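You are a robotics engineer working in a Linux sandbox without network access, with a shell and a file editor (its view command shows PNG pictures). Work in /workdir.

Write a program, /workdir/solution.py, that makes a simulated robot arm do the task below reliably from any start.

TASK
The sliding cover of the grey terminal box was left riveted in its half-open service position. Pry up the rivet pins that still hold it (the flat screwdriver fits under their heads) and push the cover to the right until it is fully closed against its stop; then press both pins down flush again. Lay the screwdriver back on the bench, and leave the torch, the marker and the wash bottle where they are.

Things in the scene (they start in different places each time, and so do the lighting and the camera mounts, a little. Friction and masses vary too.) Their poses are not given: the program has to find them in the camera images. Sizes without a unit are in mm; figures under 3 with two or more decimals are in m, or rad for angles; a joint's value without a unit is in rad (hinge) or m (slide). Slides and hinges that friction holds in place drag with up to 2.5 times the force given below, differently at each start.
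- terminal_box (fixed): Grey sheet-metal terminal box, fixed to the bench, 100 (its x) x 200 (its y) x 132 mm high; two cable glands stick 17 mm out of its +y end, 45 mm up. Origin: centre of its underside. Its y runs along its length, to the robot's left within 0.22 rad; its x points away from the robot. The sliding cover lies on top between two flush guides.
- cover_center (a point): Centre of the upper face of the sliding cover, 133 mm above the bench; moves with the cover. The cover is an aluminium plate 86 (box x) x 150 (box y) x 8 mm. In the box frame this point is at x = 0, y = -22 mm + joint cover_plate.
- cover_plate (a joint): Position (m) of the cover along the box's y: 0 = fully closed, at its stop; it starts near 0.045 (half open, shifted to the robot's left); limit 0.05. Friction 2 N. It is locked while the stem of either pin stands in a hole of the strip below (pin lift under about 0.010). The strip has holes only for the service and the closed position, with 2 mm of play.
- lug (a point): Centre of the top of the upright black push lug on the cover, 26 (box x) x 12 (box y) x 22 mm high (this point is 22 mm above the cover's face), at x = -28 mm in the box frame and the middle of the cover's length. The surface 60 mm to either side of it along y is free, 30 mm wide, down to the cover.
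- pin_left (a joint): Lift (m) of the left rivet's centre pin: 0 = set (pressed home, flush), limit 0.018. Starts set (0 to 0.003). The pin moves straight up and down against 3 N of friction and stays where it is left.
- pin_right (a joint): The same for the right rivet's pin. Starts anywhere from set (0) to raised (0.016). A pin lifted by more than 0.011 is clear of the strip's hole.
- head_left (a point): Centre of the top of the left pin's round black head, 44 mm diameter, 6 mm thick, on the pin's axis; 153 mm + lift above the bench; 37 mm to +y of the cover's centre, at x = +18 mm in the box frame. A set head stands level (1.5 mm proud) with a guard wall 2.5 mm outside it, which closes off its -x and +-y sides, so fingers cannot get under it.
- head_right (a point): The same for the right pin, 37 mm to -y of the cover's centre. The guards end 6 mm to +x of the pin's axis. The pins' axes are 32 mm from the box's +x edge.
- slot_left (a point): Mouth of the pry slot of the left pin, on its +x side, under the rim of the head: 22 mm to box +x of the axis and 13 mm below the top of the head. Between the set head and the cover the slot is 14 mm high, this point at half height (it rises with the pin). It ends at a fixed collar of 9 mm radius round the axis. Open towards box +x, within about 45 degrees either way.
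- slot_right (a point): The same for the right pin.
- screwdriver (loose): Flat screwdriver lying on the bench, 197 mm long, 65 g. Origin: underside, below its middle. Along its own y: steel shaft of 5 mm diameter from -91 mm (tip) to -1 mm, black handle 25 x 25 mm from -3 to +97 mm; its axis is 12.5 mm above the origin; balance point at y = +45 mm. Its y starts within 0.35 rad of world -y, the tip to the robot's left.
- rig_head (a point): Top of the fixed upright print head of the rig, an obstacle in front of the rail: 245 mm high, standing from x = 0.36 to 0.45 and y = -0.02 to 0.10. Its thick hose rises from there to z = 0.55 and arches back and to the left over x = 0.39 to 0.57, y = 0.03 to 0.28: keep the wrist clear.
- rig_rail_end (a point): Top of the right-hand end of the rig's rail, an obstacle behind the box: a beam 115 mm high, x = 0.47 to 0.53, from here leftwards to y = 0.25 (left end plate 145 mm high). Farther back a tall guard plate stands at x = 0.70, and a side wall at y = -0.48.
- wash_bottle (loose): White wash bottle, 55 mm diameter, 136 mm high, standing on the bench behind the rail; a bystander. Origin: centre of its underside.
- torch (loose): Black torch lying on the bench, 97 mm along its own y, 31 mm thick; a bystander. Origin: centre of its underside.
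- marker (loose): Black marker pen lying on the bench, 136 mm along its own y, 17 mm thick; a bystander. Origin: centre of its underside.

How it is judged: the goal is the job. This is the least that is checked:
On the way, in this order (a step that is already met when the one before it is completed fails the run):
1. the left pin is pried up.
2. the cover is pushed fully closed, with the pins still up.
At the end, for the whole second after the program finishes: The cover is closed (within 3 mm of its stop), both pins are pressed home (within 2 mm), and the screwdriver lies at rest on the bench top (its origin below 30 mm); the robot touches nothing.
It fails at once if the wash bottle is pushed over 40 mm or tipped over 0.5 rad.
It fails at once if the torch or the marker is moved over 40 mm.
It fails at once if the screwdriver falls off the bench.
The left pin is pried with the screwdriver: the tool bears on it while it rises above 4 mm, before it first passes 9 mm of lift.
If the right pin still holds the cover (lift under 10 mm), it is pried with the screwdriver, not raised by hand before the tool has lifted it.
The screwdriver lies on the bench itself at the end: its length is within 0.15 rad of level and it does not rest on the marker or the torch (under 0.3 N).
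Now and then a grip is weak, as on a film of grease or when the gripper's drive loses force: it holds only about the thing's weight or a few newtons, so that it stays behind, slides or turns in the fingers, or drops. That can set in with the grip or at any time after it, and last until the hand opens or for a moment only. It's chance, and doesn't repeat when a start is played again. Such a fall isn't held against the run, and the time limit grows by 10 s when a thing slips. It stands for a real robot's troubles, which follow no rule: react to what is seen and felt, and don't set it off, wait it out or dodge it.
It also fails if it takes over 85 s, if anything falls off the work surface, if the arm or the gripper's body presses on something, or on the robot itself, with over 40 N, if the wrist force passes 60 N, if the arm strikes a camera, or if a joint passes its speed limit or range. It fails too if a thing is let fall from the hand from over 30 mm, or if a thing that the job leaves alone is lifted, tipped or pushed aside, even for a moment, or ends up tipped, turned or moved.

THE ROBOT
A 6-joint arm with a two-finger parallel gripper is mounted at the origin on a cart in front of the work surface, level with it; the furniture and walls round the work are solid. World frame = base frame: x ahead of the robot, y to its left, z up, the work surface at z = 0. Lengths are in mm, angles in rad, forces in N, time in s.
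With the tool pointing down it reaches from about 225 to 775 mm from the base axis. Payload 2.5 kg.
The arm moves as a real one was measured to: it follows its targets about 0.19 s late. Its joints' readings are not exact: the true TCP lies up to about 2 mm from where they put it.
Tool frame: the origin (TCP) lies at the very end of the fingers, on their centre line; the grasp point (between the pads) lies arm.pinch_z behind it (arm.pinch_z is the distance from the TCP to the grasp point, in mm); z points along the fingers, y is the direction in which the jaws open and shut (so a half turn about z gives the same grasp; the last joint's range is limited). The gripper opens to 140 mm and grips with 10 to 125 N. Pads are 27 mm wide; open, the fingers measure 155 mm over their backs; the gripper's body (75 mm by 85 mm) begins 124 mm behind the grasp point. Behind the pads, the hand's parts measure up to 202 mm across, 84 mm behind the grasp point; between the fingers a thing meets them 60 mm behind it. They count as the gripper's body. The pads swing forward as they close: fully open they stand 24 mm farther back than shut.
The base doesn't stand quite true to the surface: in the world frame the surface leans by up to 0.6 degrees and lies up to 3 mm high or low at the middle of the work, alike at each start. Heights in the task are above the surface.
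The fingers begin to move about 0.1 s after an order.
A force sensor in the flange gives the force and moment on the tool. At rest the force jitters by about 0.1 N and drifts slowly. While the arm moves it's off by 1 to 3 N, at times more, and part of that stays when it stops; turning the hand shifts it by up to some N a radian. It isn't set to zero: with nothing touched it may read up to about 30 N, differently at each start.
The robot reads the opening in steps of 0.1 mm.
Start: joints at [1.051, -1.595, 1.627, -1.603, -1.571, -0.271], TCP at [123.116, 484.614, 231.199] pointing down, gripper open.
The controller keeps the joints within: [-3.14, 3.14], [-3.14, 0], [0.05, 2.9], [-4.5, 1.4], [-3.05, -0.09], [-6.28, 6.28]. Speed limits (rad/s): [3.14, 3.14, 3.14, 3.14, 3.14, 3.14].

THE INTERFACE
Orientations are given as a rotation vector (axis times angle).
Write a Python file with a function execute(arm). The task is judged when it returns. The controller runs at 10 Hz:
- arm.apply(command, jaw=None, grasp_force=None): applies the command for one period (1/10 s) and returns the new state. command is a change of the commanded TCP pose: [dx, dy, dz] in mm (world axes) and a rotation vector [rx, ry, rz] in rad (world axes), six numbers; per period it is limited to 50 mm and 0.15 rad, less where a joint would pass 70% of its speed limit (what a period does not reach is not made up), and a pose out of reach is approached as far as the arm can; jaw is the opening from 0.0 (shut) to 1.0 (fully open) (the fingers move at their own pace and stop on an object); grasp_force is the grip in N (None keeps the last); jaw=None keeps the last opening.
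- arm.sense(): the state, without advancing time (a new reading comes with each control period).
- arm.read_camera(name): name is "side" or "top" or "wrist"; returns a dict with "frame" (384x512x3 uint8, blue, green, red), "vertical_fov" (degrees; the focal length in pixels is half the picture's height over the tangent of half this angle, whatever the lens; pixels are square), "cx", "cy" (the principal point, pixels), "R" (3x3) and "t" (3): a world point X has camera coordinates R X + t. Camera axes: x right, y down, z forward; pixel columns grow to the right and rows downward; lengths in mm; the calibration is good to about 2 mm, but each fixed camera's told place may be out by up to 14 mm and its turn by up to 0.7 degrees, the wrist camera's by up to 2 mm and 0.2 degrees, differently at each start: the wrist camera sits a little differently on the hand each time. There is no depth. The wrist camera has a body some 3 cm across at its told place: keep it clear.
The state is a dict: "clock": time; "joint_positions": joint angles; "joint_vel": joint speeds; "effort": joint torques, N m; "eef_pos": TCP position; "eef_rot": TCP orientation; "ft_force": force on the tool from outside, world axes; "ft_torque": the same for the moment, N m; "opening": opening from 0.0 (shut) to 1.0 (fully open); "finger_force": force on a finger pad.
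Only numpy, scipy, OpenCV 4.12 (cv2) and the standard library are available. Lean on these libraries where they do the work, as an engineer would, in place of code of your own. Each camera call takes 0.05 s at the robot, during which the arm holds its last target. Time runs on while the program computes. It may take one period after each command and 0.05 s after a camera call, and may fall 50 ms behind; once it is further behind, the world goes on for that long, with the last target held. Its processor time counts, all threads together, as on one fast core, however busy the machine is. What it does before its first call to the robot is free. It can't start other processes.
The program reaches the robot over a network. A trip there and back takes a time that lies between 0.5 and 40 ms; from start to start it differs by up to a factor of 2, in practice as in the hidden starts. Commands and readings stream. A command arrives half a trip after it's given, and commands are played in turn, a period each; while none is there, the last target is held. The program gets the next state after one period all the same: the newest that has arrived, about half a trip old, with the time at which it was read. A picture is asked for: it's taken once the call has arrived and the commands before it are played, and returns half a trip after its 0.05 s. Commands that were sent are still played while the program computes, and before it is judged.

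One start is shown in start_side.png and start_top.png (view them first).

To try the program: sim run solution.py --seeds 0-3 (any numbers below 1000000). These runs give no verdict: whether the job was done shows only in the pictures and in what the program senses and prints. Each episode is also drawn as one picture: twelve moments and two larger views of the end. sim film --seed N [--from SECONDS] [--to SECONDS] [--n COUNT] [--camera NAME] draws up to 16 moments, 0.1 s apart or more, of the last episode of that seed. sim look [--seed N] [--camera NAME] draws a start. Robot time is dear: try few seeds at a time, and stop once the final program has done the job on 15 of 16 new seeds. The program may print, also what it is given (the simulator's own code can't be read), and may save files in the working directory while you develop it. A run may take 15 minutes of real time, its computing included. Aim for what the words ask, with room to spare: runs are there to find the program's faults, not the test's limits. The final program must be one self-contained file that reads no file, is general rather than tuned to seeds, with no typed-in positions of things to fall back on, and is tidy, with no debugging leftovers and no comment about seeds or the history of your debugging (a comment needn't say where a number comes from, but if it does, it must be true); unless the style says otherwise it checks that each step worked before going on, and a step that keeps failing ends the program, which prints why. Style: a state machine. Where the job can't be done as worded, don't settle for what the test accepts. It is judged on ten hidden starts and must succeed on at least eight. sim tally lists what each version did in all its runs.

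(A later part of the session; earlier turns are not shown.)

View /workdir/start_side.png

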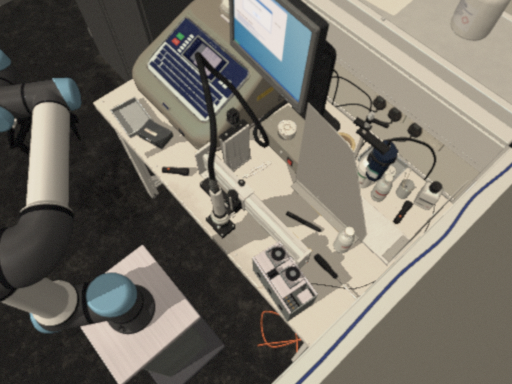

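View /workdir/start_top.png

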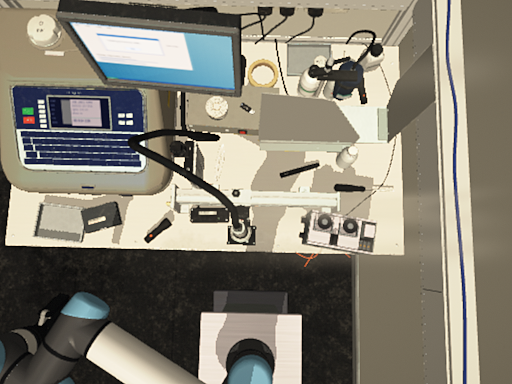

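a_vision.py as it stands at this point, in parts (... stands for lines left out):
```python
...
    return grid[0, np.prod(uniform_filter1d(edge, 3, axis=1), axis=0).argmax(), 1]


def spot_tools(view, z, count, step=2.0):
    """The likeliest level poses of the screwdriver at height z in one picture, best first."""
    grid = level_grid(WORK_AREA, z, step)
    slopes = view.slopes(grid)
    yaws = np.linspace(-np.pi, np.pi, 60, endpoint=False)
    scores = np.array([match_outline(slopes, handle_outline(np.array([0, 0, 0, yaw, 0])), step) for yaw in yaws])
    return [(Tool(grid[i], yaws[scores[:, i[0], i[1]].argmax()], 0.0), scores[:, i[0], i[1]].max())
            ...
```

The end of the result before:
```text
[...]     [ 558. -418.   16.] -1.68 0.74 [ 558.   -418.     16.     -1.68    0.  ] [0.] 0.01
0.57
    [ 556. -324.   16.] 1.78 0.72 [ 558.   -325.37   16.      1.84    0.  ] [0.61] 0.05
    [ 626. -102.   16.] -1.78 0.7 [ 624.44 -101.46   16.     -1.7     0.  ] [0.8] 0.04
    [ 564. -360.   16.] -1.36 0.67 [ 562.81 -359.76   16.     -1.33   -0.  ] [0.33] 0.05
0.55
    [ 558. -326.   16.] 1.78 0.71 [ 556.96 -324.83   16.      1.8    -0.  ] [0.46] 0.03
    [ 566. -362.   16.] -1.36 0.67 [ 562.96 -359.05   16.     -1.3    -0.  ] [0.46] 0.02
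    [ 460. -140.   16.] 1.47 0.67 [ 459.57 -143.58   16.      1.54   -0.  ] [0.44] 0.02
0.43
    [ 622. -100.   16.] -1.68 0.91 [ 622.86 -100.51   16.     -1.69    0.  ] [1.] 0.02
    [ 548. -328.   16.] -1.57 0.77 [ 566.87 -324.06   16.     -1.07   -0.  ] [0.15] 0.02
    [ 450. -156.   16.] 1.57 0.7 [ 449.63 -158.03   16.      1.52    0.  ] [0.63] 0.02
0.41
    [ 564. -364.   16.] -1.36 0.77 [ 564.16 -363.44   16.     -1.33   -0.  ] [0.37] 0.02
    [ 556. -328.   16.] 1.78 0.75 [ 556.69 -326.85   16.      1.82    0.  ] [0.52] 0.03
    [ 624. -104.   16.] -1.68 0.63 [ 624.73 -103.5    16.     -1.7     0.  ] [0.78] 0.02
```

```bash
cd /workdir; sed -i 's/def spot_tools(view, z, count, step=2.0)/def spot_tools(view, z, count, step=2.5)/; s/np.pi, 60, endpoint/np.pi, 40, endpoint/' a_vision.py
cat > b_motion.py <<'E'


# ---------------------------------------------------------------------------------- motion

PERIOD = 0.1
FULL_OPENING = 140.0
FLIP = Rotation.from_euler("x", np.pi)        # from the fingers-up frame to the robot's tool frame


def attitude(pose):
    return Rotation.from_euler("ZYX", pose[3:])


def wrap_yaw(yaw):
    """The equivalent yaw within the turn that the last joint reaches comfortably."""
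    return (yaw + 1.35 * np.pi) % (2 * np.pi) - 1.35 * np.pi


def shifted(pose, offset):
    return np.r_[pose[:3] + offset, pose[3:]]


def at_height(pose, z):
    return np.r_[pose[:2], z, pose[3:]]


class Hand:
    """Free and force-guarded moves of the hand."""

    def __init__(self, arm):
        self.arm = arm
        self.state = arm.sense()
        self.target = self.pose
        self.zero = self.state["ft_force"]

    @property
    def pose(self):
        angles = (Rotation.from_rotvec(self.state["eef_rot"]) * FLIP.inv()).as_euler("ZYX")
        return np.r_[self.state["eef_pos"], angles]

    @property
    def position(self):
        return self.state["eef_pos"]

    @property
    def opening(self):
        return self.state["opening"] * FULL_OPENING

    @property
    def force(self):
        return self.state["ft_force"] - self.zero

    def step(self, target, **grip):
        turn = (attitude(target) * attitude(self.target).inv()).as_rotvec()
        self.state = self.arm.apply(np.r_[target[:3] - self.target[:3], turn], **grip)
        self.target = np.array(target)

    def wait(self, seconds):
        for _ in range(round(seconds / PERIOD)):
            self.step(self.target)

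    def jaws(self, opening, force=None):
        self.step(self.target, jaw=opening / FULL_OPENING, grasp_force=force)

    def settle(self):
        for _ in range(8):
            if np.linalg.norm(self.position - self.target[:3]) < 0.5 and np.abs(self.state["joint_vel"]).max() < 0.015:
                break
            self.wait(PERIOD)

    def tare(self):
        self.settle()
        self.zero = self.state["ft_force"]

    def move(self, *waypoints, speed=300.0, limit=None):
        """Run through the waypoints with rounded corners; stop and return False at the force limit."""
        path = np.array([self.target, *waypoints])
        legs = np.diff(path, axis=0)
        times = np.maximum(np.linalg.norm(legs[:, :3], axis=1) / speed, np.linalg.norm(legs[:, 3:], axis=1) / 1.25)
        knots = np.r_[0, np.cumsum(times + 1e-6)]
        ticks = np.linspace(0, knots[-1], int(np.ceil(knots[-1] / PERIOD)) + 1)
        samples = np.array([np.interp(ticks, knots, column) for column in path.T]).T
        blended = uniform_filter1d(np.vstack([samples, samples[-1]]), 3, axis=0, mode="nearest")
        for target in blended:
            self.step(target)
            if limit and np.linalg.norm(self.force) > limit:
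                self.step(self.pose)
                return False
        return True

    def probe(self, direction, distance, speed, limit):
        """Creep along a direction until it is resisted with the limit force.

        Returns the TCP position at that moment, or None if the whole distance was free."""
        start = self.target
        steps = int(np.ceil(distance / (speed * PERIOD)))
        for travel in np.r_[np.linspace(0, distance, steps + 1)[1:], distance, distance]:
            self.step(shifted(start, direction * travel))
            if -self.force @ direction > limit:
                contact = self.position
                self.step(shifted(start, direction * ((contact - start[:3]) @ direction - 1.0)))
                return contact
        return None

    def look(self, camera="wrist"):
        self.settle()
        return View(self.arm.read_camera(camera))
E
cat > dbg.py <<'E'


_execute = execute
def execute(arm):
    import pickle, os, traceback
    class P:
        pinch_z = arm.pinch_z
        log=[]; ims=[]
        def sense(s): return arm.sense()
        def apply(s,c,**k):
            st=arm.apply(c,**k); s.log.append((np.array(c),k,st)); return st
        def read_camera(s,n):
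            c=arm.read_camera(n); s.ims.append((n,c,arm.sense())); return c
    p=P(); np.set_printoptions(precision=2,suppress=True,linewidth=160)
    try: _execute(p)
    except Exception: print(traceback.format_exc())
    k=len([f for f in os.listdir('d') if f.startswith('r')])
    print('log r%d'%k, 'end',arm.sense()['clock'])
    pickle.dump((p.ims,p.log),open('d/r%d.pkl'%k,'wb'))
E
cat > c_exp.py <<'E'

def execute(arm):
    h=Hand(arm); top=h.look('top')
    rough=spot_heads(top); tool=spot_tools(top,16,2)[0][0]
    Q=-np.pi/2
    mid=rough.mean(0)
    h.jaws(45)
    h.move([200,230,300,0,0,0],[255,0,300,Q,0,0],[mid[0],mid[1]+50,260,Q,0,0],speed=400)
    a=h.look()
    h.move([560,-215,240,Q,0,0]); b=h.look()
    heads=measure_heads([a,b]); bench=heads[0,2]-154.5
    print(heads,bench,find_rail_end([a,b],bench),find_bottle([b,b],bench))
    tool=spot_tools(b,bench+12.5,1)[0][0]
    p,su=fit_outline([b],handle_outline,np.r_[tool.centre,tool.yaw,0],np.array([30,30,.01,1,1e-4])); print(p,su)
    tool=Tool(p[:3],*p[3:])
    g=np.r_[tool.centre[:2],bench,tool.yaw,0,0]
    h.move(at_height(g,170)); h.look(); h.tare()
    h.move(at_height(g,bench+8),speed=150,limit=12); h.tare()
    c=h.probe(-UP,16,10,4); print('bench',c,h.state['clock'])
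    g[2]=c[2]+2.5; h.move(g); h.jaws(0,120); h.wait(.7); print(h.opening,h.state['finger_force']); h.look()
    h.move(at_height(g,190),speed=200); h.look(); h.look('side'); h.look('top')
    by=heads[0]-heads[1]; by[2]=0; by=unit(by); bx=np.cross(by,UP); cen=heads.mean(0); cen[2]=heads[0,2]-21.5
    yaw=wrap_yaw(np.arctan2(-bx[1],-bx[0])); pitch=0.16
    def tip(p): 
        q=np.r_[0,0,0,yaw,pitch,0]; q[:3]=p-attitude(q).apply([136,0,10]); return q
    h.move(at_height(tip(cen+45*bx),195),tip(cen+18*bx+12*UP)); h.tare()
    c=h.probe(-UP,20,8,2.); t=tip(cen+18*bx); print('cover',c-t[:3],h.state['clock']); cen[2]+=c[2]-t[2]
    h.wait(.4)
    for s in (1,-1):
        ax=cen+37*s*by
        h.move(tip(cen+34*bx+6*UP) if s==1 else h.target,tip(ax+34*bx+4*UP),speed=100); h.tare()
        c=h.probe(-bx,27,20,3); print('insert',None if c is None else c-tip(ax)[:3],h.state['clock'])
        h.move(tip(ax+12*bx+4*UP)); h.tare()
        c=h.probe(UP,27,15,12); print('lift',None if c is None else c-tip(ax)[:3],h.state['clock'])
        h.look()
        h.move(shifted(h.target,-5*UP),shifted(h.target,-5*UP+24*bx),speed=60); h.look()
    h.move(at_height(h.target,200),at_height(g,200)); h.look(); h.tare()
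    h.move(at_height(g,g[2]+8),speed=150,limit=12); h.tare(); c=h.probe(-UP,12,10,3); print('down',c,g)
    h.jaws(45); h.wait(.5); h.move(at_height(g,180),[560,-215,240,Q,0,0]); b=h.look()
    h.move([mid[0],mid[1]+50,260,Q,0,0]); a=h.look(); print(measure_heads([a,b]),h.state['clock'])
    h.jaws(0,60)
    f=lambda p:np.r_[p,yaw,0,0]
    s=cen-50*bx+26*by+8*UP
    h.move(f(s+55*UP)); h.tare(); h.move(f(s),speed=100,limit=10); h.tare()
    c=h.probe(-by,48,30,12); print('push1',c)
    c=h.probe(-by,20,8,14); print('push',None if c is None else (c-cen)@by,h.state['clock'])
    h.move(shifted(h.target,4*by),shifted(h.target,4*by+50*UP),speed=150)
    for s in (1,-1):
        ax=cen+(37*s-45)*by
        h.move(f(ax+58*UP),f(ax+41*UP),speed=150); h.tare()
        c=h.probe(-UP,28,10,14); print('press',None if c is None else c-ax,h.state['clock'])
        h.move(f(ax+58*UP),speed=150)
    h.move([mid[0],mid[1]+5,260,Q,0,0]); a=h.look(); h.move([560,-215,240,Q,0,0]); b=h.look(); print(measure_heads([a,b]))
E
cat a_vision.py b_motion.py c_exp.py dbg.py > p2.py; sim run p2.py --seeds 0
```

```text
seed 0: ran (63.52 s, 0.29 s of it while the program computed)
  peaks (forces smoothed over 0.04 s; joint_speed as a share of its limit): {'wrist_N': 33.19, 'joint_speed': 0.39}
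  printed:
    [[ 441.98 -235.21  158.24]
     [ 425.51 -307.44  165.95]] 3.740509041197157 -259.0 [ 647.   -289.5   139.74]
    [ 555.02 -299.56   16.24   -1.42   -0.  ] [1.]
    bench [ 555.12 -299.63   -0.67] 10.0
    19.799999999999997 118.90646783838747
    cover [ 0.02  0.01 -0.74] 18.2583
    insert [10.81 -2.44  4.1 ] 21.3583
    lift None 23.6583
    insert [11.32 -2.52  4.43] 28.4917
    lift None 30.7917
    down [ 555.24 -299.71    2.21] [ 555.02 -299.56    1.83   -1.42    0.      0.  ]
    [[ 442.   -235.17  174.26]
     [ 425.5  -307.47  173.5 ]] 41.8583
    push1 None
    push -34.07069717357834 49.225
    press [ 0.01 -0.04 17.93] 53.625
    press [-0.05 -0.03 17.73] 58.125
    [[ 432.44 -278.66  156.15]
     [ 415.82 -350.84  155.08]]
    log r0 end 62.1583
seed 0 drawn, picture: /workdir/pics/film_5_0.png
1 run
```

View /workdir/pics/film_5_0.png

```bash
cd /workdir; cat > lg.py <<'E'
import pickle,sys,numpy as np
np.set_printoptions(precision=2,suppress=True,linewidth=160,floatmode='fixed')
ims,log=pickle.load(open('d/r%s.pkl'%sys.argv[1],'rb'))
for rg in sys.argv[2:]:
    a,b=map(float,rg.split('-')); z=None; print()
    for c,k,s in log:
        if a<=s['clock']<=b:
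            z=z or s
            print('%.1f'%s['clock'],c[:3],s['eef_pos'],s['ft_force']-z['ft_force'],s['ft_torque']-z['ft_torque'],'%.1f %.0f'%(s['opening']*140,s['finger_force']))
E
cat > im.py <<'E'
import pickle,sys,numpy as np,cv2
ims,log=pickle.load(open('d/r%s.pkl'%sys.argv[1],'rb'))
a,b=map(float,sys.argv[2].split('-')) if len(sys.argv)>2 else (0,999)
o=[]
for n,c,s in ims:
    if a<=s['clock']<=b:
        f=(255*(c['frame']/255.)**.7).astype('u1'); cv2.putText(f,'%.1f'%s['clock'],(5,20),0,.7,(0,0,255),2); o.append(f)
o=o[:16]
while len(o)%4:o.append(o[0]*0)
cv2.imwrite('z.png',cv2.vconcat([cv2.hconcat(o[i:i+4]) for i in range(0,len(o),4)]))
E
python3 lg.py 0 8.5-11.8 16.6-18.8 19.8-25.5 28.9-31 46.3-49.6 51-54; python3 im.py 0 5-99
```

View /workdir/z.png

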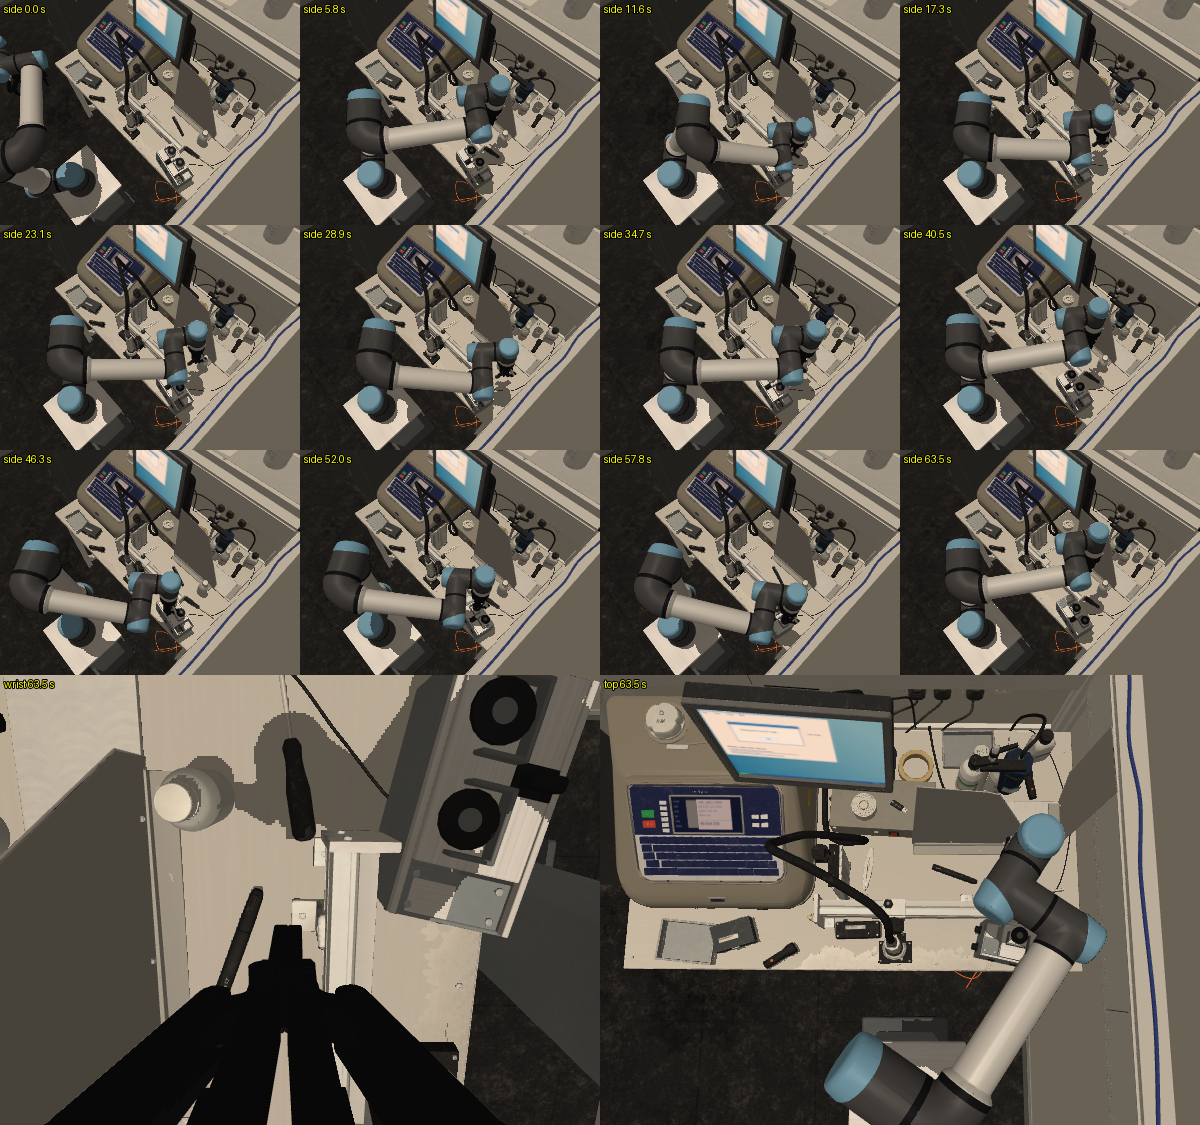

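```text

8.5 [ 0.00  0.00 -1.00] [ 555.02 -299.56   11.87] [0.00 0.00 0.00] [0.00 0.00 0.00] 45.0 0
8.6 [ 0.00  0.00 -1.00] [ 555.04 -299.56   11.40] [-0.17 -0.34 -0.09] [-0.01 -0.01  0.01] 45.0 0
8.7 [ 0.00  0.00 -1.00] [ 555.04 -299.56   10.62] [-0.18 -0.34 -0.05] [ 0.00  0.00 -0.00] 45.0 0
8.8 [ 0.00  0.00 -1.00] [ 555.02 -299.56    9.69] [ 0.12 -0.12 -0.25] [ 0.00  0.00 -0.00] 45.0 0
8.9 [ 0.00  0.00 -1.00] [ 555.02 -299.56    8.74] [-0.35 -0.24 -0.43] [ 0.00 -0.01 -0.00] 45.0 0
9.0 [ 0.00  0.00 -1.00] [ 555.03 -299.56    7.75] [-0.39 -0.49  0.09] [-0.00 -0.00  0.00] 45.0 0
9.1 [ 0.00  0.00 -1.00] [ 555.02 -299.56    6.74] [-0.61 -0.18 -0.27] [-0.01  0.00 -0.01] 45.0 0
9.2 [ 0.00  0.00 -1.00] [ 555.02 -299.55    5.75] [-0.16 -0.50 -0.28] [-0.00 -0.00  0.00] 45.0 0
9.3 [ 0.00  0.00 -1.00] [ 555.02 -299.56    4.74] [-0.15 -0.37 -0.13] [ 0.00 -0.01 -0.00] 45.0 0
9.4 [ 0.00  0.00 -1.00] [ 555.01 -299.56    3.76] [-0.16 -0.21 -0.02] [ 0.01 -0.00 -0.01] 45.0 0
9.5 [ 0.00  0.00 -1.00] [ 555.02 -299.55    2.75] [-0.36 -0.19 -0.52] [ 0.00 -0.02  0.00] 45.0 0
9.6 [ 0.00  0.00 -1.00] [ 555.03 -299.54    1.74] [ 0.20 -0.50  0.29] [-0.00 -0.01 -0.01] 45.0 0
9.7 [ 0.00  0.00 -1.00] [ 555.03 -299.56    0.76] [-0.16 -0.49 -0.15] [-0.01 -0.01 -0.00] 45.0 0
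9.8 [ 0.00  0.00 -1.00] [ 555.02 -299.56   -0.25] [-0.13 -0.14 -0.23] [-0.01 -0.01 -0.01] 45.0 0
9.9 [ 0.00  0.00 -1.00] [ 555.12 -299.63   -0.67] [-5.37  4.61 17.25] [ 1.66  2.21 -0.13] 45.0 9
10.0 [0.00 0.00 3.59] [ 555.18 -299.65   -0.78] [-8.42  7.02 26.35] [ 2.62  3.61 -0.21] 45.0 13
10.1 [0.00 0.00 0.50] [ 555.09 -299.55   -0.51] [-2.67  1.56  5.64] [ 0.70  1.01 -0.04] 45.0 3
10.2 [0.00 0.00 0.50] [ 555.05 -299.56   -0.06] [-0.21 -0.23 -0.30] [-0.01 -0.01 -0.01] 45.0 0
10.3 [0.00 0.00 0.50] [ 555.03 -299.55    0.66] [ 0.04 -0.59 -0.07] [-0.00 -0.01  0.00] 45.0 0
10.4 [0.00 0.00 0.00] [ 555.02 -299.56    1.26] [-0.28 -0.03 -0.32] [-0.00 -0.01 -0.01] 45.0 0
10.5 [0.00 0.00 0.00] [ 555.04 -299.57    1.62] [ 0.01  0.06 -0.23] [ 0.00 -0.01  0.00] 26.8 0
10.6 [0.00 0.00 0.00] [ 555.35 -299.79    2.26] [ 0.61 -0.11  3.75] [ 0.01 -0.12 -0.00] 19.8 119
10.7 [0.00 0.00 0.00] [ 555.36 -299.80    2.28] [ 0.71 -0.25  3.30] [-0.03 -0.19  0.00] 19.8 119
10.8 [0.00 0.00 0.00] [ 555.35 -299.79    2.27] [ 0.54 -0.31  3.00] [-0.05 -0.21 -0.00] 19.8 119
10.9 [0.00 0.00 0.00] [ 555.34 -299.80    2.28] [ 0.68 -0.22  3.40] [-0.05 -0.22 -0.00] 19.8 119
11.0 [0.00 0.00 0.00] [ 555.34 -299.79    2.26] [ 0.90 -0.33  2.91] [-0.05 -0.24 -0.00] 19.8 119
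11.1 [0.00 0.00 0.00] [ 555.35 -299.80    2.28] [ 0.65 -0.67  3.24] [-0.06 -0.22  0.01] 19.8 119
11.2 [0.00 0.00 0.00] [ 555.34 -299.79    2.26] [ 0.78 -0.41  3.19] [-0.06 -0.23  0.00] 19.8 119
11.3 [0.00 0.00 0.00] [ 555.35 -299.78    2.27] [ 0.69 -0.43  3.23] [-0.06 -0.23  0.00] 19.8 119
11.4 [0.00 0.00 0.00] [ 555.35 -299.77    2.26] [ 0.42 -0.53  3.52] [-0.05 -0.23 -0.00] 19.8 119
11.5 [0.00 0.00 0.00] [ 555.35 -299.79    2.28] [ 0.46 -0.23  3.02] [-0.06 -0.22  0.01] 19.8 119
11.6 [0.00 0.00 0.00] [ 555.36 -299.79    2.28] [ 0.43 -0.46  3.09] [-0.06 -0.23  0.01] 19.8 119
11.7 [0.00 0.00 0.00] [ 555.36 -299.79    2.28] [ 0.54 -0.48  2.81] [-0.06 -0.23  0.01] 19.8 119
11.8 [0.00 0.00 0.00] [ 555.34 -299.79    2.26] [ 0.85 -0.32  3.30] [-0.05 -0.23  0.01] 19.8 119

16.7 [ 0.00  0.00 -0.80] [ 583.72 -305.49  159.54] [0.00 0.00 0.00] [0.00 0.00 0.00] 19.8 118
16.8 [ 0.00  0.00 -0.80] [ 583.73 -305.48  158.82] [-0.16  0.34 -0.22] [ 0.00  0.02 -0.00] 19.8 118
16.9 [ 0.00  0.00 -0.80] [ 583.71 -305.49  158.03] [ 0.31 -0.22 -0.03] [-0.00  0.01 -0.00] 19.8 118
17.0 [ 0.00  0.00 -0.80] [ 583.72 -305.49  157.26] [ 0.00 -0.53 -0.31] [-0.01  0.01 -0.00] 19.8 118
17.1 [ 0.00  0.00 -0.80] [ 583.71 -305.47  156.45] [ 0.32 -0.21  0.39] [-0.01 -0.00 -0.00] 19.8 118
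17.2 [ 0.00  0.00 -0.80] [ 583.71 -305.48  155.65] [-0.16  0.08  0.37] [-0.01  0.01 -0.01] 19.8 118
17.3 [ 0.00  0.00 -0.80] [ 583.70 -305.49  154.85] [ 0.04 -0.21  0.02] [-0.01  0.01 -0.00] 19.8 118
17.4 [ 0.00  0.00 -0.80] [ 583.70 -305.50  154.04] [-0.24 -0.60 -0.28] [-0.01  0.01 -0.01] 19.8 118
17.5 [ 0.00  0.00 -0.80] [ 583.72 -305.47  153.26] [-0.13 -0.38 -0.43] [-0.02  0.01 -0.01] 19.8 118
17.6 [ 0.00  0.00 -0.80] [ 583.70 -305.48  152.42] [-0.43 -0.44 -0.89] [-0.02  0.02 -0.01] 19.8 118
17.7 [ 0.00  0.00 -0.80] [ 583.70 -305.49  151.64] [-0.49 -0.00 -0.47] [-0.02  0.02 -0.01] 19.8 118
17.8 [ 0.00  0.00 -0.80] [ 583.70 -305.50  150.85] [-0.55 -0.00 -0.27] [-0.00  0.02 -0.01] 19.8 118
17.9 [ 0.00  0.00 -0.80] [ 583.71 -305.49  150.06] [ 0.02  0.50 -0.54] [ 0.01  0.02 -0.01] 19.8 118
18.0 [ 0.00  0.00 -0.80] [ 583.70 -305.48  149.23] [-0.04  0.18  0.01] [-0.01  0.02 -0.01] 19.8 118
18.1 [ 0.00  0.00 -0.80] [ 583.71 -305.50  148.46] [ 0.34 -0.09  0.32] [ 0.00 -0.00 -0.01] 19.8 118
18.2 [ 0.00  0.00 -0.80] [ 583.78 -305.51  147.80] [0.58 0.06 2.14] [ 0.09  0.01 -0.03] 19.8 118
18.3 [0.00 0.00 2.66] [ 583.85 -305.54  147.23] [ 0.88 -0.07  3.63] [ 0.14  0.01 -0.05] 19.8 119
18.4 [0.00 0.00 0.00] [ 583.78 -305.49  147.66] [0.02 0.09 2.45] [ 0.16  0.17 -0.04] 19.8 119
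18.5 [0.00 0.00 0.00] [ 583.73 -305.51  148.28] [-0.25 -0.26  0.59] [ 0.02  0.10 -0.02] 19.8 118
18.6 [0.00 0.00 0.00] [ 583.72 -305.50  148.55] [-0.35 -0.34  0.33] [-0.01  0.03 -0.00] 19.8 118
18.7 [0.00 0.00 0.00] [ 583.72 -305.48  148.67] [ 0.29 -0.25 -0.51] [-0.02  0.01 -0.00] 19.8 118
18.8 [ 2.78 -0.63  0.89] [ 583.81 -305.43  148.71] [-0.25 -0.04 -0.11] [ 0.00  0.04 -0.01] 19.8 118

19.9 [0.00 0.00 0.00] [ 607.47 -273.17  151.73] [0.00 0.00 0.00] [0.00 0.00 0.00] 19.8 118
20.0 [-1.88  0.43  0.00] [ 607.46 -273.04  151.72] [0.11 0.07 0.14] [-0.01 -0.02  0.00] 19.8 118
20.1 [-1.88  0.43  0.00] [ 606.73 -272.82  151.70] [ 0.49  0.10 -0.43] [-0.00 -0.02  0.01] 19.8 118
20.2 [-1.88  0.43  0.00] [ 605.35 -272.48  151.70] [ 0.50 -0.09 -0.21] [ 0.01 -0.01  0.01] 19.8 118
20.3 [-1.88  0.43  0.00] [ 603.66 -272.08  151.71] [ 0.54  0.22 -0.27] [-0.00 -0.01  0.00] 19.8 118
20.4 [-1.88  0.43  0.00] [ 601.83 -271.67  151.70] [-0.12  0.07 -0.54] [-0.00 -0.01  0.01] 19.8 118
20.5 [-1.88  0.43  0.00] [ 599.98 -271.26  151.72] [ 0.41  0.30 -0.51] [ 0.02 -0.02  0.01] 19.8 118
20.6 [-1.88  0.43  0.00] [ 598.11 -270.82  151.72] [ 0.73  0.28 -0.43] [ 0.00 -0.03  0.02] 19.8 118
20.7 [-1.88  0.43  0.00] [ 596.23 -270.39  151.73] [ 0.71  0.14 -0.92] [ 0.00 -0.02  0.01] 19.8 118
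20.8 [-1.88  0.43  0.00] [ 594.35 -269.94  151.71] [ 0.30  0.30 -0.65] [ 0.01 -0.00  0.00] 19.8 118
20.9 [-1.88  0.43  0.00] [ 592.47 -269.53  151.73] [ 0.52 -0.15  0.02] [ 0.00 -0.01  0.01] 19.8 118
21.0 [-1.88  0.43  0.00] [ 590.59 -269.12  151.74] [ 0.65  0.14 -0.27] [ 0.00 -0.01  0.01] 19.8 118
21.1 [-1.88  0.43  0.00] [ 588.72 -268.68  151.72] [ 0.20 -0.17 -0.29] [ 0.00 -0.01  0.01] 19.8 118
21.2 [-1.88  0.43  0.00] [ 586.84 -268.24  151.73] [ 0.62  0.14 -0.21] [ 0.00 -0.02  0.01] 19.8 118
21.3 [-1.88  0.43  0.00] [ 585.24 -267.88  151.90] [ 6.18 -0.95  0.61] [-0.37 -1.82  0.01] 19.8 118
21.4 [ 4.95 -1.13  0.00] [ 584.64 -267.70  152.67] [12.62 -1.96  1.50] [-0.86 -4.31  0.01] 19.8 118
21.5 [-0.03  0.01  0.00] [ 584.98 -267.71  152.54] [ 6.34 -0.17 -0.60] [-0.35 -2.20 -0.01] 19.8 118
21.6 [-0.03  0.01  0.00] [ 585.50 -267.88  151.96] [ 1.71  0.46 -0.63] [-0.05 -0.56 -0.00] 19.8 118
21.7 [-0.03  0.01  0.00] [ 585.80 -267.98  151.73] [ 0.30  0.68 -0.75] [ 0.02 -0.05  0.00] 19.8 118
21.8 [0.00 0.00 1.50] [ 585.96 -268.05  151.76] [ 0.16  0.76 -0.49] [ 0.02 -0.00  0.01] 19.8 118
21.9 [0.00 0.00 1.50] [ 586.01 -268.04  152.29] [ 0.41  0.07 -0.28] [ 0.01 -0.01  0.00] 19.8 118
22.0 [0.00 0.00 1.50] [ 586.05 -268.07  153.43] [ 0.40  1.03 -0.51] [0.02 0.01 0.01] 19.8 118
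22.1 [0.00 0.00 1.50] [ 586.07 -268.06  154.79] [-0.01  0.51 -0.23] [0.02 0.01 0.01] 19.8 118
22.2 [0.00 0.00 1.50] [ 586.08 -268.07  156.27] [-0.29  0.65 -0.91] [ 0.00 -0.01  0.01] 19.8 118
22.3 [0.00 0.00 1.50] [ 586.08 -268.09  157.73] [-0.16  0.44 -0.48] [0.01 0.01 0.00] 19.8 118
22.4 [0.00 0.00 1.50] [ 586.02 -268.04  159.12] [-0.54  1.00 -3.49] [-0.05 -0.08  0.02] 19.8 118
22.5 [0.00 0.00 1.50] [ 585.90 -267.94  160.28] [-0.24  0.83 -6.73] [-0.13 -0.31  0.02] 19.8 118
22.6 [0.00 0.00 1.50] [ 585.90 -267.92  161.68] [-0.09 -0.14 -6.62] [-0.15 -0.32  0.02] 19.8 118
22.7 [0.00 0.00 1.50] [ 585.90 -267.93  163.16] [-0.48  0.06 -6.59] [-0.15 -0.33  0.02] 19.8 118
22.8 [0.00 0.00 1.50] [ 585.91 -267.95  164.68] [-0.59  0.30 -6.34] [-0.17 -0.35  0.03] 19.8 118
22.9 [0.00 0.00 1.50] [ 585.92 -267.93  166.17] [ 0.47  0.67 -6.83] [-0.17 -0.36  0.03] 19.8 118
23.0 [0.00 0.00 1.50] [ 585.92 -267.94  167.66] [-0.75  0.45 -6.90] [-0.20 -0.38  0.03] 19.8 118
23.1 [0.00 0.00 1.50] [ 585.93 -267.94  169.16] [-0.57 -0.56 -6.15] [-0.21 -0.38  0.03] 19.8 118
23.2 [0.00 0.00 1.50] [ 585.92 -267.95  170.66] [-0.51  0.25 -6.58] [-0.22 -0.40  0.03] 19.8 118
23.3 [0.00 0.00 1.50] [ 585.94 -267.97  172.18] [-0.33  0.08 -6.41] [-0.22 -0.40  0.04] 19.8 118
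23.4 [0.00 0.00 1.50] [ 585.94 -267.96  173.68] [ 0.19  0.16 -6.62] [-0.23 -0.42  0.04] 19.8 118
23.5 [0.00 0.00 1.50] [ 585.94 -267.97  175.18] [ 0.09 -0.10 -6.23] [-0.25 -0.44  0.04] 19.8 118
23.6 [0.00 0.00 0.00] [ 585.91 -267.96  176.62] [-0.03  0.03 -7.84] [-0.22 -0.32  0.05] 19.8 118
23.7 [0.00 0.00 0.00] [ 585.82 -267.90  177.31] [ -0.97  -0.42 -10.02] [-0.31 -0.37  0.05] 19.8 118
23.8 [0.00 0.00 0.00] [ 585.78 -267.88  177.58] [ -0.65  -0.46 -10.52] [-0.34 -0.42  0.06] 19.8 118
23.9 [0.00 0.00 0.00] [ 585.78 -267.90  177.69] [ -0.70  -0.69 -10.94] [-0.39 -0.49  0.07] 19.8 118
24.0 [0.00 0.00 0.00] [ 585.77 -267.89  177.71] [ -0.26  -0.31 -10.97] [-0.39 -0.51  0.06] 19.8 118
24.1 [0.00 0.00 0.00] [ 585.76 -267.88  177.73] [ -0.69  -0.67 -11.13] [-0.40 -0.50  0.06] 19.8 118
24.2 [0.00 0.00 0.00] [ 585.77 -267.88  177.73] [ -0.69  -0.64 -10.75] [-0.40 -0.50  0.07] 19.8 118
24.3 [0.00 0.00 0.00] [ 585.76 -267.88  177.74] [ -0.58  -0.66 -11.34] [-0.40 -0.50  0.07] 19.8 118
24.4 [0.00 0.00 0.00] [ 585.77 -267.88  177.74] [ -0.71  -0.48 -11.28] [-0.41 -0.51  0.07] 19.8 118
24.5 [0.00 0.00 0.00] [ 585.77 -267.88  177.73] [ -0.64  -0.76 -11.19] [-0.39 -0.51  0.07] 19.8 118
24.6 [ 0.26 -0.06 -1.67] [ 585.76 -267.89  177.70] [ -0.40  -0.65 -10.70] [-0.37 -0.48  0.06] 19.8 118
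24.7 [ 2.14 -0.49 -1.67] [ 585.95 -267.95  177.16] [-1.89  0.34 -8.71] [-0.15 -0.31  0.01] 19.8 118
24.8 [ 4.03 -0.92 -1.67] [ 587.00 -268.17  176.16] [-0.82  0.76 -5.54] [-0.00 -0.13 -0.01] 19.8 118
24.9 [ 5.65 -1.29  0.00] [ 589.58 -268.85  175.15] [-0.68  0.76 -0.88] [0.02 0.04 0.00] 19.8 118
25.0 [ 5.65 -1.29  0.00] [ 593.60 -269.80  174.30] [ 0.02  0.12 -1.10] [-0.00  0.03 -0.00] 19.8 118
25.1 [ 3.77 -0.86  0.00] [ 598.54 -270.96  174.00] [-0.47  0.07 -0.53] [-0.00 -0.01  0.00] 19.8 118
25.2 [ 1.88 -0.43  0.00] [ 603.17 -271.99  173.89] [ 0.48 -0.42 -0.18] [ 0.01 -0.01  0.00] 19.8 118
25.3 [0.00 0.00 0.00] [ 606.55 -272.74  173.74] [-0.51  0.68 -0.03] [ 0.01 -0.01 -0.00] 19.8 118
25.4 [0.00 0.00 0.00] [ 608.34 -273.16  173.70] [-0.01  0.41 -0.78] [ 0.00 -0.03  0.00] 19.8 118

29.0 [0.00 0.00 1.50] [ 569.84 -340.20  152.40] [0.00 0.00 0.00] [0.00 0.00 0.00] 19.8 118
29.1 [0.00 0.00 1.50] [ 569.84 -340.22  153.53] [-0.10 -0.20 -0.36] [-0.02 -0.02  0.00] 19.8 118
29.2 [0.00 0.00 1.50] [ 569.85 -340.24  154.89] [-0.55 -0.70 -0.24] [-0.03 -0.03 -0.00] 19.8 118
29.3 [0.00 0.00 1.50] [ 569.85 -340.21  156.32] [-0.43 -0.54 -0.56] [-0.02 -0.05 -0.00] 19.8 118
29.4 [0.00 0.00 1.50] [ 569.84 -340.24  157.82] [-1.06  0.25 -0.30] [ 0.03  0.10 -0.01] 19.8 118
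29.5 [0.00 0.00 1.50] [ 569.75 -340.23  159.29] [-1.68  0.59 -0.04] [ 0.09  0.42 -0.01] 19.8 118
29.6 [0.00 0.00 1.50] [ 569.65 -340.22  160.72] [-2.90  0.68 -0.11] [ 0.13  0.63 -0.01] 19.8 118
29.7 [0.00 0.00 1.50] [ 569.64 -340.22  162.22] [-2.02  0.25 -0.63] [0.13 0.63 0.01] 19.8 118
29.8 [0.00 0.00 1.50] [ 569.63 -340.22  163.72] [-2.50  1.19 -0.18] [ 0.15  0.64 -0.01] 19.8 118
29.9 [0.00 0.00 1.50] [ 569.63 -340.23  165.23] [-2.10  0.71 -0.25] [ 0.14  0.64 -0.01] 19.8 118
30.0 [0.00 0.00 1.50] [ 569.63 -340.21  166.72] [-2.27  1.02 -1.52] [ 0.12  0.59 -0.00] 19.8 118
30.1 [0.00 0.00 1.50] [ 569.52 -340.11  167.89] [-2.42 -0.11 -4.84] [0.01 0.43 0.02] 19.8 118
30.2 [0.00 0.00 1.50] [ 569.41 -340.03  169.06] [-2.69 -0.16 -7.20] [-0.10  0.28  0.03] 19.8 118
30.3 [0.00 0.00 1.50] [ 569.44 -340.02  170.49] [-2.40  0.34 -7.42] [-0.10  0.29  0.03] 19.8 118
30.4 [0.00 0.00 1.50] [ 569.43 -340.03  171.98] [-2.19  0.04 -7.79] [-0.10  0.26  0.03] 19.8 118
30.5 [0.00 0.00 1.50] [ 569.44 -340.02  173.47] [-2.30  0.34 -7.16] [-0.12  0.24  0.03] 19.8 118
30.6 [0.00 0.00 1.50] [ 569.46 -340.04  174.99] [-2.10 -0.09 -7.41] [-0.14  0.24  0.03] 19.8 118
30.7 [0.00 0.00 0.00] [ 569.45 -340.05  176.47] [-3.41  0.05 -7.42] [-0.09  0.38  0.02] 19.8 118
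30.8 [0.00 0.00 0.00] [ 569.35 -339.98  177.17] [-3.34  0.24 -9.73] [-0.18  0.27  0.05] 19.8 118
30.9 [0.00 0.00 0.00] [ 569.32 -339.98  177.44] [ -3.50  -0.24 -10.32] [-0.24  0.24  0.06] 19.8 118
31.0 [0.00 0.00 0.00] [ 569.31 -339.97  177.52] [ -3.11  -0.47 -10.58] [-0.29  0.18  0.06] 19.8 118

46.3 [-0.67 -2.92  0.00] [ 386.28 -254.86  143.98] [0.00 0.00 0.00] [0.00 0.00 0.00] -0.0 2
46.4 [-0.67 -2.92  0.00] [ 385.63 -257.79  143.97] [ 0.65  0.66 -0.68] [-0.02 -0.11  0.01] -0.0 2
46.5 [-0.67 -2.92  0.00] [ 385.00 -260.72  143.98] [ 1.07  0.02 -0.63] [-0.05 -0.24  0.01] -0.0 2
46.6 [-0.67 -2.92  0.00] [ 384.37 -263.62  143.96] [ 1.53 -1.30 -0.29] [-0.06 -0.34  0.01] -0.0 2
46.7 [-0.67 -2.92  0.00] [ 383.72 -266.54  143.96] [ 0.44  0.12 -0.82] [-0.09 -0.44  0.02] -0.0 2
46.8 [-0.67 -2.92  0.00] [ 383.09 -269.45  143.94] [ 1.44 -0.79 -0.80] [-0.10 -0.56  0.02] -0.0 2
46.9 [-0.67 -2.92  0.00] [ 382.44 -272.38  143.93] [ 1.81  0.15 -0.63] [-0.13 -0.65  0.02] -0.0 2
47.0 [-0.67 -2.92  0.00] [ 381.81 -275.29  143.92] [ 2.17 -0.96 -1.41] [-0.14 -0.77  0.02] -0.0 2
47.1 [0.00 0.00 0.00] [ 381.18 -278.14  143.91] [ 1.83 -0.53 -1.18] [-0.21 -0.86  0.02] -0.0 2
47.2 [0.00 0.00 0.00] [ 380.77 -279.94  143.90] [ 2.84 -1.21 -1.96] [-0.25 -0.92  0.02] -0.0 2
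47.3 [-0.18 -0.78  0.00] [ 380.61 -280.72  143.89] [ 2.62 -0.57 -1.75] [-0.23 -0.94  0.02] -0.0 2
47.4 [-0.18 -0.78  0.00] [ 380.50 -281.29  143.91] [ 2.88 -1.21 -1.59] [-0.23 -0.97  0.02] -0.0 2
47.5 [-0.18 -0.78  0.00] [ 380.34 -281.95  143.89] [ 3.09 -0.87 -2.52] [-0.24 -1.01  0.02] -0.0 2
47.6 [-0.18 -0.78  0.00] [ 380.18 -282.72  143.90] [ 2.93 -1.06 -2.46] [-0.25 -1.03  0.02] -0.0 2
47.7 [-0.18 -0.78  0.00] [ 379.99 -283.48  143.89] [ 2.95 -1.04 -2.04] [-0.24 -1.04  0.02] -0.0 2
47.8 [-0.18 -0.78  0.00] [ 379.83 -284.26  143.90] [ 3.44 -0.96 -2.06] [-0.27 -1.07  0.03] -0.0 2
47.9 [-0.18 -0.78  0.00] [ 379.68 -285.04  143.91] [ 3.92 -0.91 -2.47] [-0.25 -1.10  0.03] -0.0 2
48.0 [-0.18 -0.78  0.00] [ 379.50 -285.80  143.89] [ 3.89 -0.70 -1.96] [-0.27 -1.14  0.03] -0.0 2
48.1 [-0.18 -0.78  0.00] [ 379.32 -286.59  143.89] [ 3.10 -1.05 -2.26] [-0.26 -1.08  0.03] -0.0 2
48.2 [-0.18 -0.78  0.00] [ 379.14 -287.36  143.89] [ 3.03 -1.50 -2.54] [-0.27 -1.14  0.02] -0.0 2
48.3 [-0.18 -0.78  0.00] [ 378.98 -288.14  143.89] [ 3.15 -1.43 -2.15] [-0.28 -1.17  0.03] -0.0 2
48.4 [-0.18 -0.78  0.00] [ 378.79 -288.91  143.88] [ 3.18 -0.75 -2.18] [-0.26 -1.10  0.03] -0.0 2
48.5 [-0.18 -0.78  0.00] [ 378.60 -289.70  143.89] [ 3.17 -1.23 -2.18] [-0.27 -1.14  0.03] -0.0 2
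48.6 [-0.18 -0.78  0.00] [ 378.43 -290.48  143.89] [ 3.54 -1.59 -2.16] [-0.27 -1.16  0.03] -0.0 2
48.7 [-0.18 -0.78  0.00] [ 378.27 -291.26  143.89] [ 3.98 -1.11 -2.05] [-0.27 -1.20  0.03] -0.0 2
48.8 [-0.18 -0.78  0.00] [ 378.10 -292.03  143.89] [ 3.52 -1.00 -2.41] [-0.27 -1.22  0.03] -0.0 2
48.9 [-0.18 -0.78  0.00] [ 377.91 -292.83  143.90] [ 3.41 -1.13 -1.95] [-0.25 -1.11  0.03] -0.0 2
49.0 [-0.18 -0.78  0.00] [ 377.81 -293.23  143.85] [3.96 4.22 0.90] [ 1.41 -1.18  0.02] -0.0 4
49.1 [-0.18 -0.78  0.00] [ 377.75 -293.50  143.84] [3.83 8.73 3.75] [ 2.93 -1.20  0.02] -0.0 7
49.2 [0.92 4.03 0.00] [ 377.72 -293.69  143.83] [ 3.29 12.21  5.84] [ 4.04 -1.17  0.01] -0.0 8
49.3 [0.30 1.30 3.17] [ 377.85 -293.11  143.93] [ 4.21  3.08 -2.37] [ 0.95 -1.44  0.02] -0.0 4
49.4 [0.30 1.30 7.67] [ 377.61 -292.43  145.25] [-1.22 -4.96 -1.03] [-1.37  0.29  0.01] -0.0 0
49.5 [ 0.30  1.30 12.17] [ 377.87 -291.18  149.57] [-1.22 -4.88 -0.61] [-1.34  0.29  0.01] -0.0 0

51.0 [ 0.00  0.00 -1.00] [ 431.92 -279.13  177.08] [0.00 0.00 0.00] [0.00 0.00 0.00] -0.0 0
51.1 [ 0.00  0.00 -1.00] [ 431.96 -279.12  176.63] [-0.05 -0.27 -0.17] [ 0.01 -0.00  0.00] -0.0 0
51.2 [ 0.00  0.00 -1.00] [ 431.96 -279.13  175.87] [0.36 0.36 0.11] [ 0.01 -0.01 -0.00] -0.0 0
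51.3 [ 0.00  0.00 -1.00] [ 431.97 -279.13  174.97] [0.04 0.33 0.31] [ 0.02 -0.01  0.01] -0.0 0
51.4 [ 0.00  0.00 -1.00] [ 431.96 -279.12  173.99] [0.07 0.44 0.02] [ 0.01 -0.01  0.00] -0.0 0
51.5 [ 0.00  0.00 -1.00] [ 431.97 -279.12  173.01] [0.35 0.43 0.39] [ 0.01 -0.02  0.00] -0.0 0
51.6 [ 0.00  0.00 -1.00] [ 431.98 -279.16  172.14] [-0.95  1.64  6.00] [0.54 0.54 0.00] 0.0 3
51.7 [ 0.00  0.00 -1.00] [ 432.00 -279.14  171.32] [-1.50  1.50  5.64] [ 0.56  0.57 -0.01] 0.0 3
51.8 [ 0.00  0.00 -1.00] [ 431.98 -279.13  170.32] [-1.02  1.63  5.59] [ 0.56  0.59 -0.00] 0.0 3
51.9 [ 0.00  0.00 -1.00] [ 431.98 -279.13  169.32] [-2.01  1.85  4.93] [ 0.58  0.61 -0.01] 0.0 3
52.0 [ 0.00  0.00 -1.00] [ 431.97 -279.13  168.32] [-1.69  1.66  5.39] [0.59 0.63 0.01] 0.0 3
52.1 [ 0.00  0.00 -1.00] [ 431.97 -279.13  167.32] [-1.82  1.84  5.38] [ 0.60  0.64 -0.01] 0.0 3
52.2 [ 0.00  0.00 -1.00] [ 431.96 -279.14  166.33] [-1.64  2.41  4.91] [ 0.62  0.65 -0.01] 0.0 3
52.3 [ 0.00  0.00 -1.00] [ 431.96 -279.12  165.32] [-1.95  1.59  5.07] [ 0.63  0.67 -0.01] 0.0 3
52.4 [ 0.00  0.00 -1.00] [ 431.94 -279.13  164.33] [-2.02  1.41  5.58] [ 0.63  0.69 -0.01] 0.0 3
52.5 [ 0.00  0.00 -1.00] [ 431.95 -279.12  163.32] [-1.80  1.35  5.61] [ 0.66  0.70 -0.01] 0.0 3
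52.6 [ 0.00  0.00 -1.00] [ 431.93 -279.10  162.31] [-1.54  1.85  5.54] [0.67 0.71 0.00] 0.0 3
52.7 [ 0.00  0.00 -1.00] [ 431.94 -279.10  161.30] [-1.72  2.26  4.97] [ 0.68  0.72 -0.00] 0.0 3
52.8 [ 0.00  0.00 -1.00] [ 431.92 -279.09  160.29] [-1.34  1.87  5.43] [0.70 0.75 0.01] 0.0 3
52.9 [ 0.00  0.00 -1.00] [ 431.93 -279.09  159.29] [-1.62  1.66  5.70] [ 0.71  0.76 -0.00] 0.0 3
53.0 [ 0.00  0.00 -1.00] [ 431.92 -279.08  158.29] [-1.89  2.07  5.68] [ 0.71  0.77 -0.01] 0.0 3
53.1 [ 0.00  0.00 -1.00] [ 431.92 -279.08  157.30] [-2.13  2.34  5.71] [ 0.73  0.79 -0.02] 0.0 3
53.2 [ 0.00  0.00 -1.00] [ 431.90 -279.08  156.27] [-1.51  1.94  5.89] [ 0.74  0.81 -0.01] 0.0 3
53.3 [ 0.00  0.00 -1.00] [ 431.91 -279.06  155.28] [-2.08  2.34  5.90] [ 0.75  0.81 -0.00] 0.0 3
53.4 [ 0.00  0.00 -1.00] [ 431.89 -279.07  154.27] [-2.26  2.94  6.39] [0.82 0.89 0.00] 0.0 3
53.5 [ 0.00  0.00 -1.00] [ 431.98 -279.16  153.93] [-7.21  7.17 23.94] [ 2.52  2.69 -0.02] 0.0 12
53.6 [0.00 0.00 3.93] [ 432.03 -279.21  153.79] [-9.90  9.85 31.90] [ 3.42  3.65 -0.03] 0.0 16
53.7 [0.00 0.00 4.34] [ 431.92 -279.07  154.21] [-3.56  3.43  7.84] [ 1.17  1.33 -0.03] 0.0 4
53.8 [0.00 0.00 8.68] [ 431.92 -279.05  156.11] [-0.38 -0.55 -1.16] [-0.00 -0.00  0.00] 0.0 0
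53.9 [ 0.00  0.00 13.02] [ 431.92 -279.07  161.49] [ 0.86  0.36 -1.04] [ 0.02 -0.02 -0.00] 0.0 0
```

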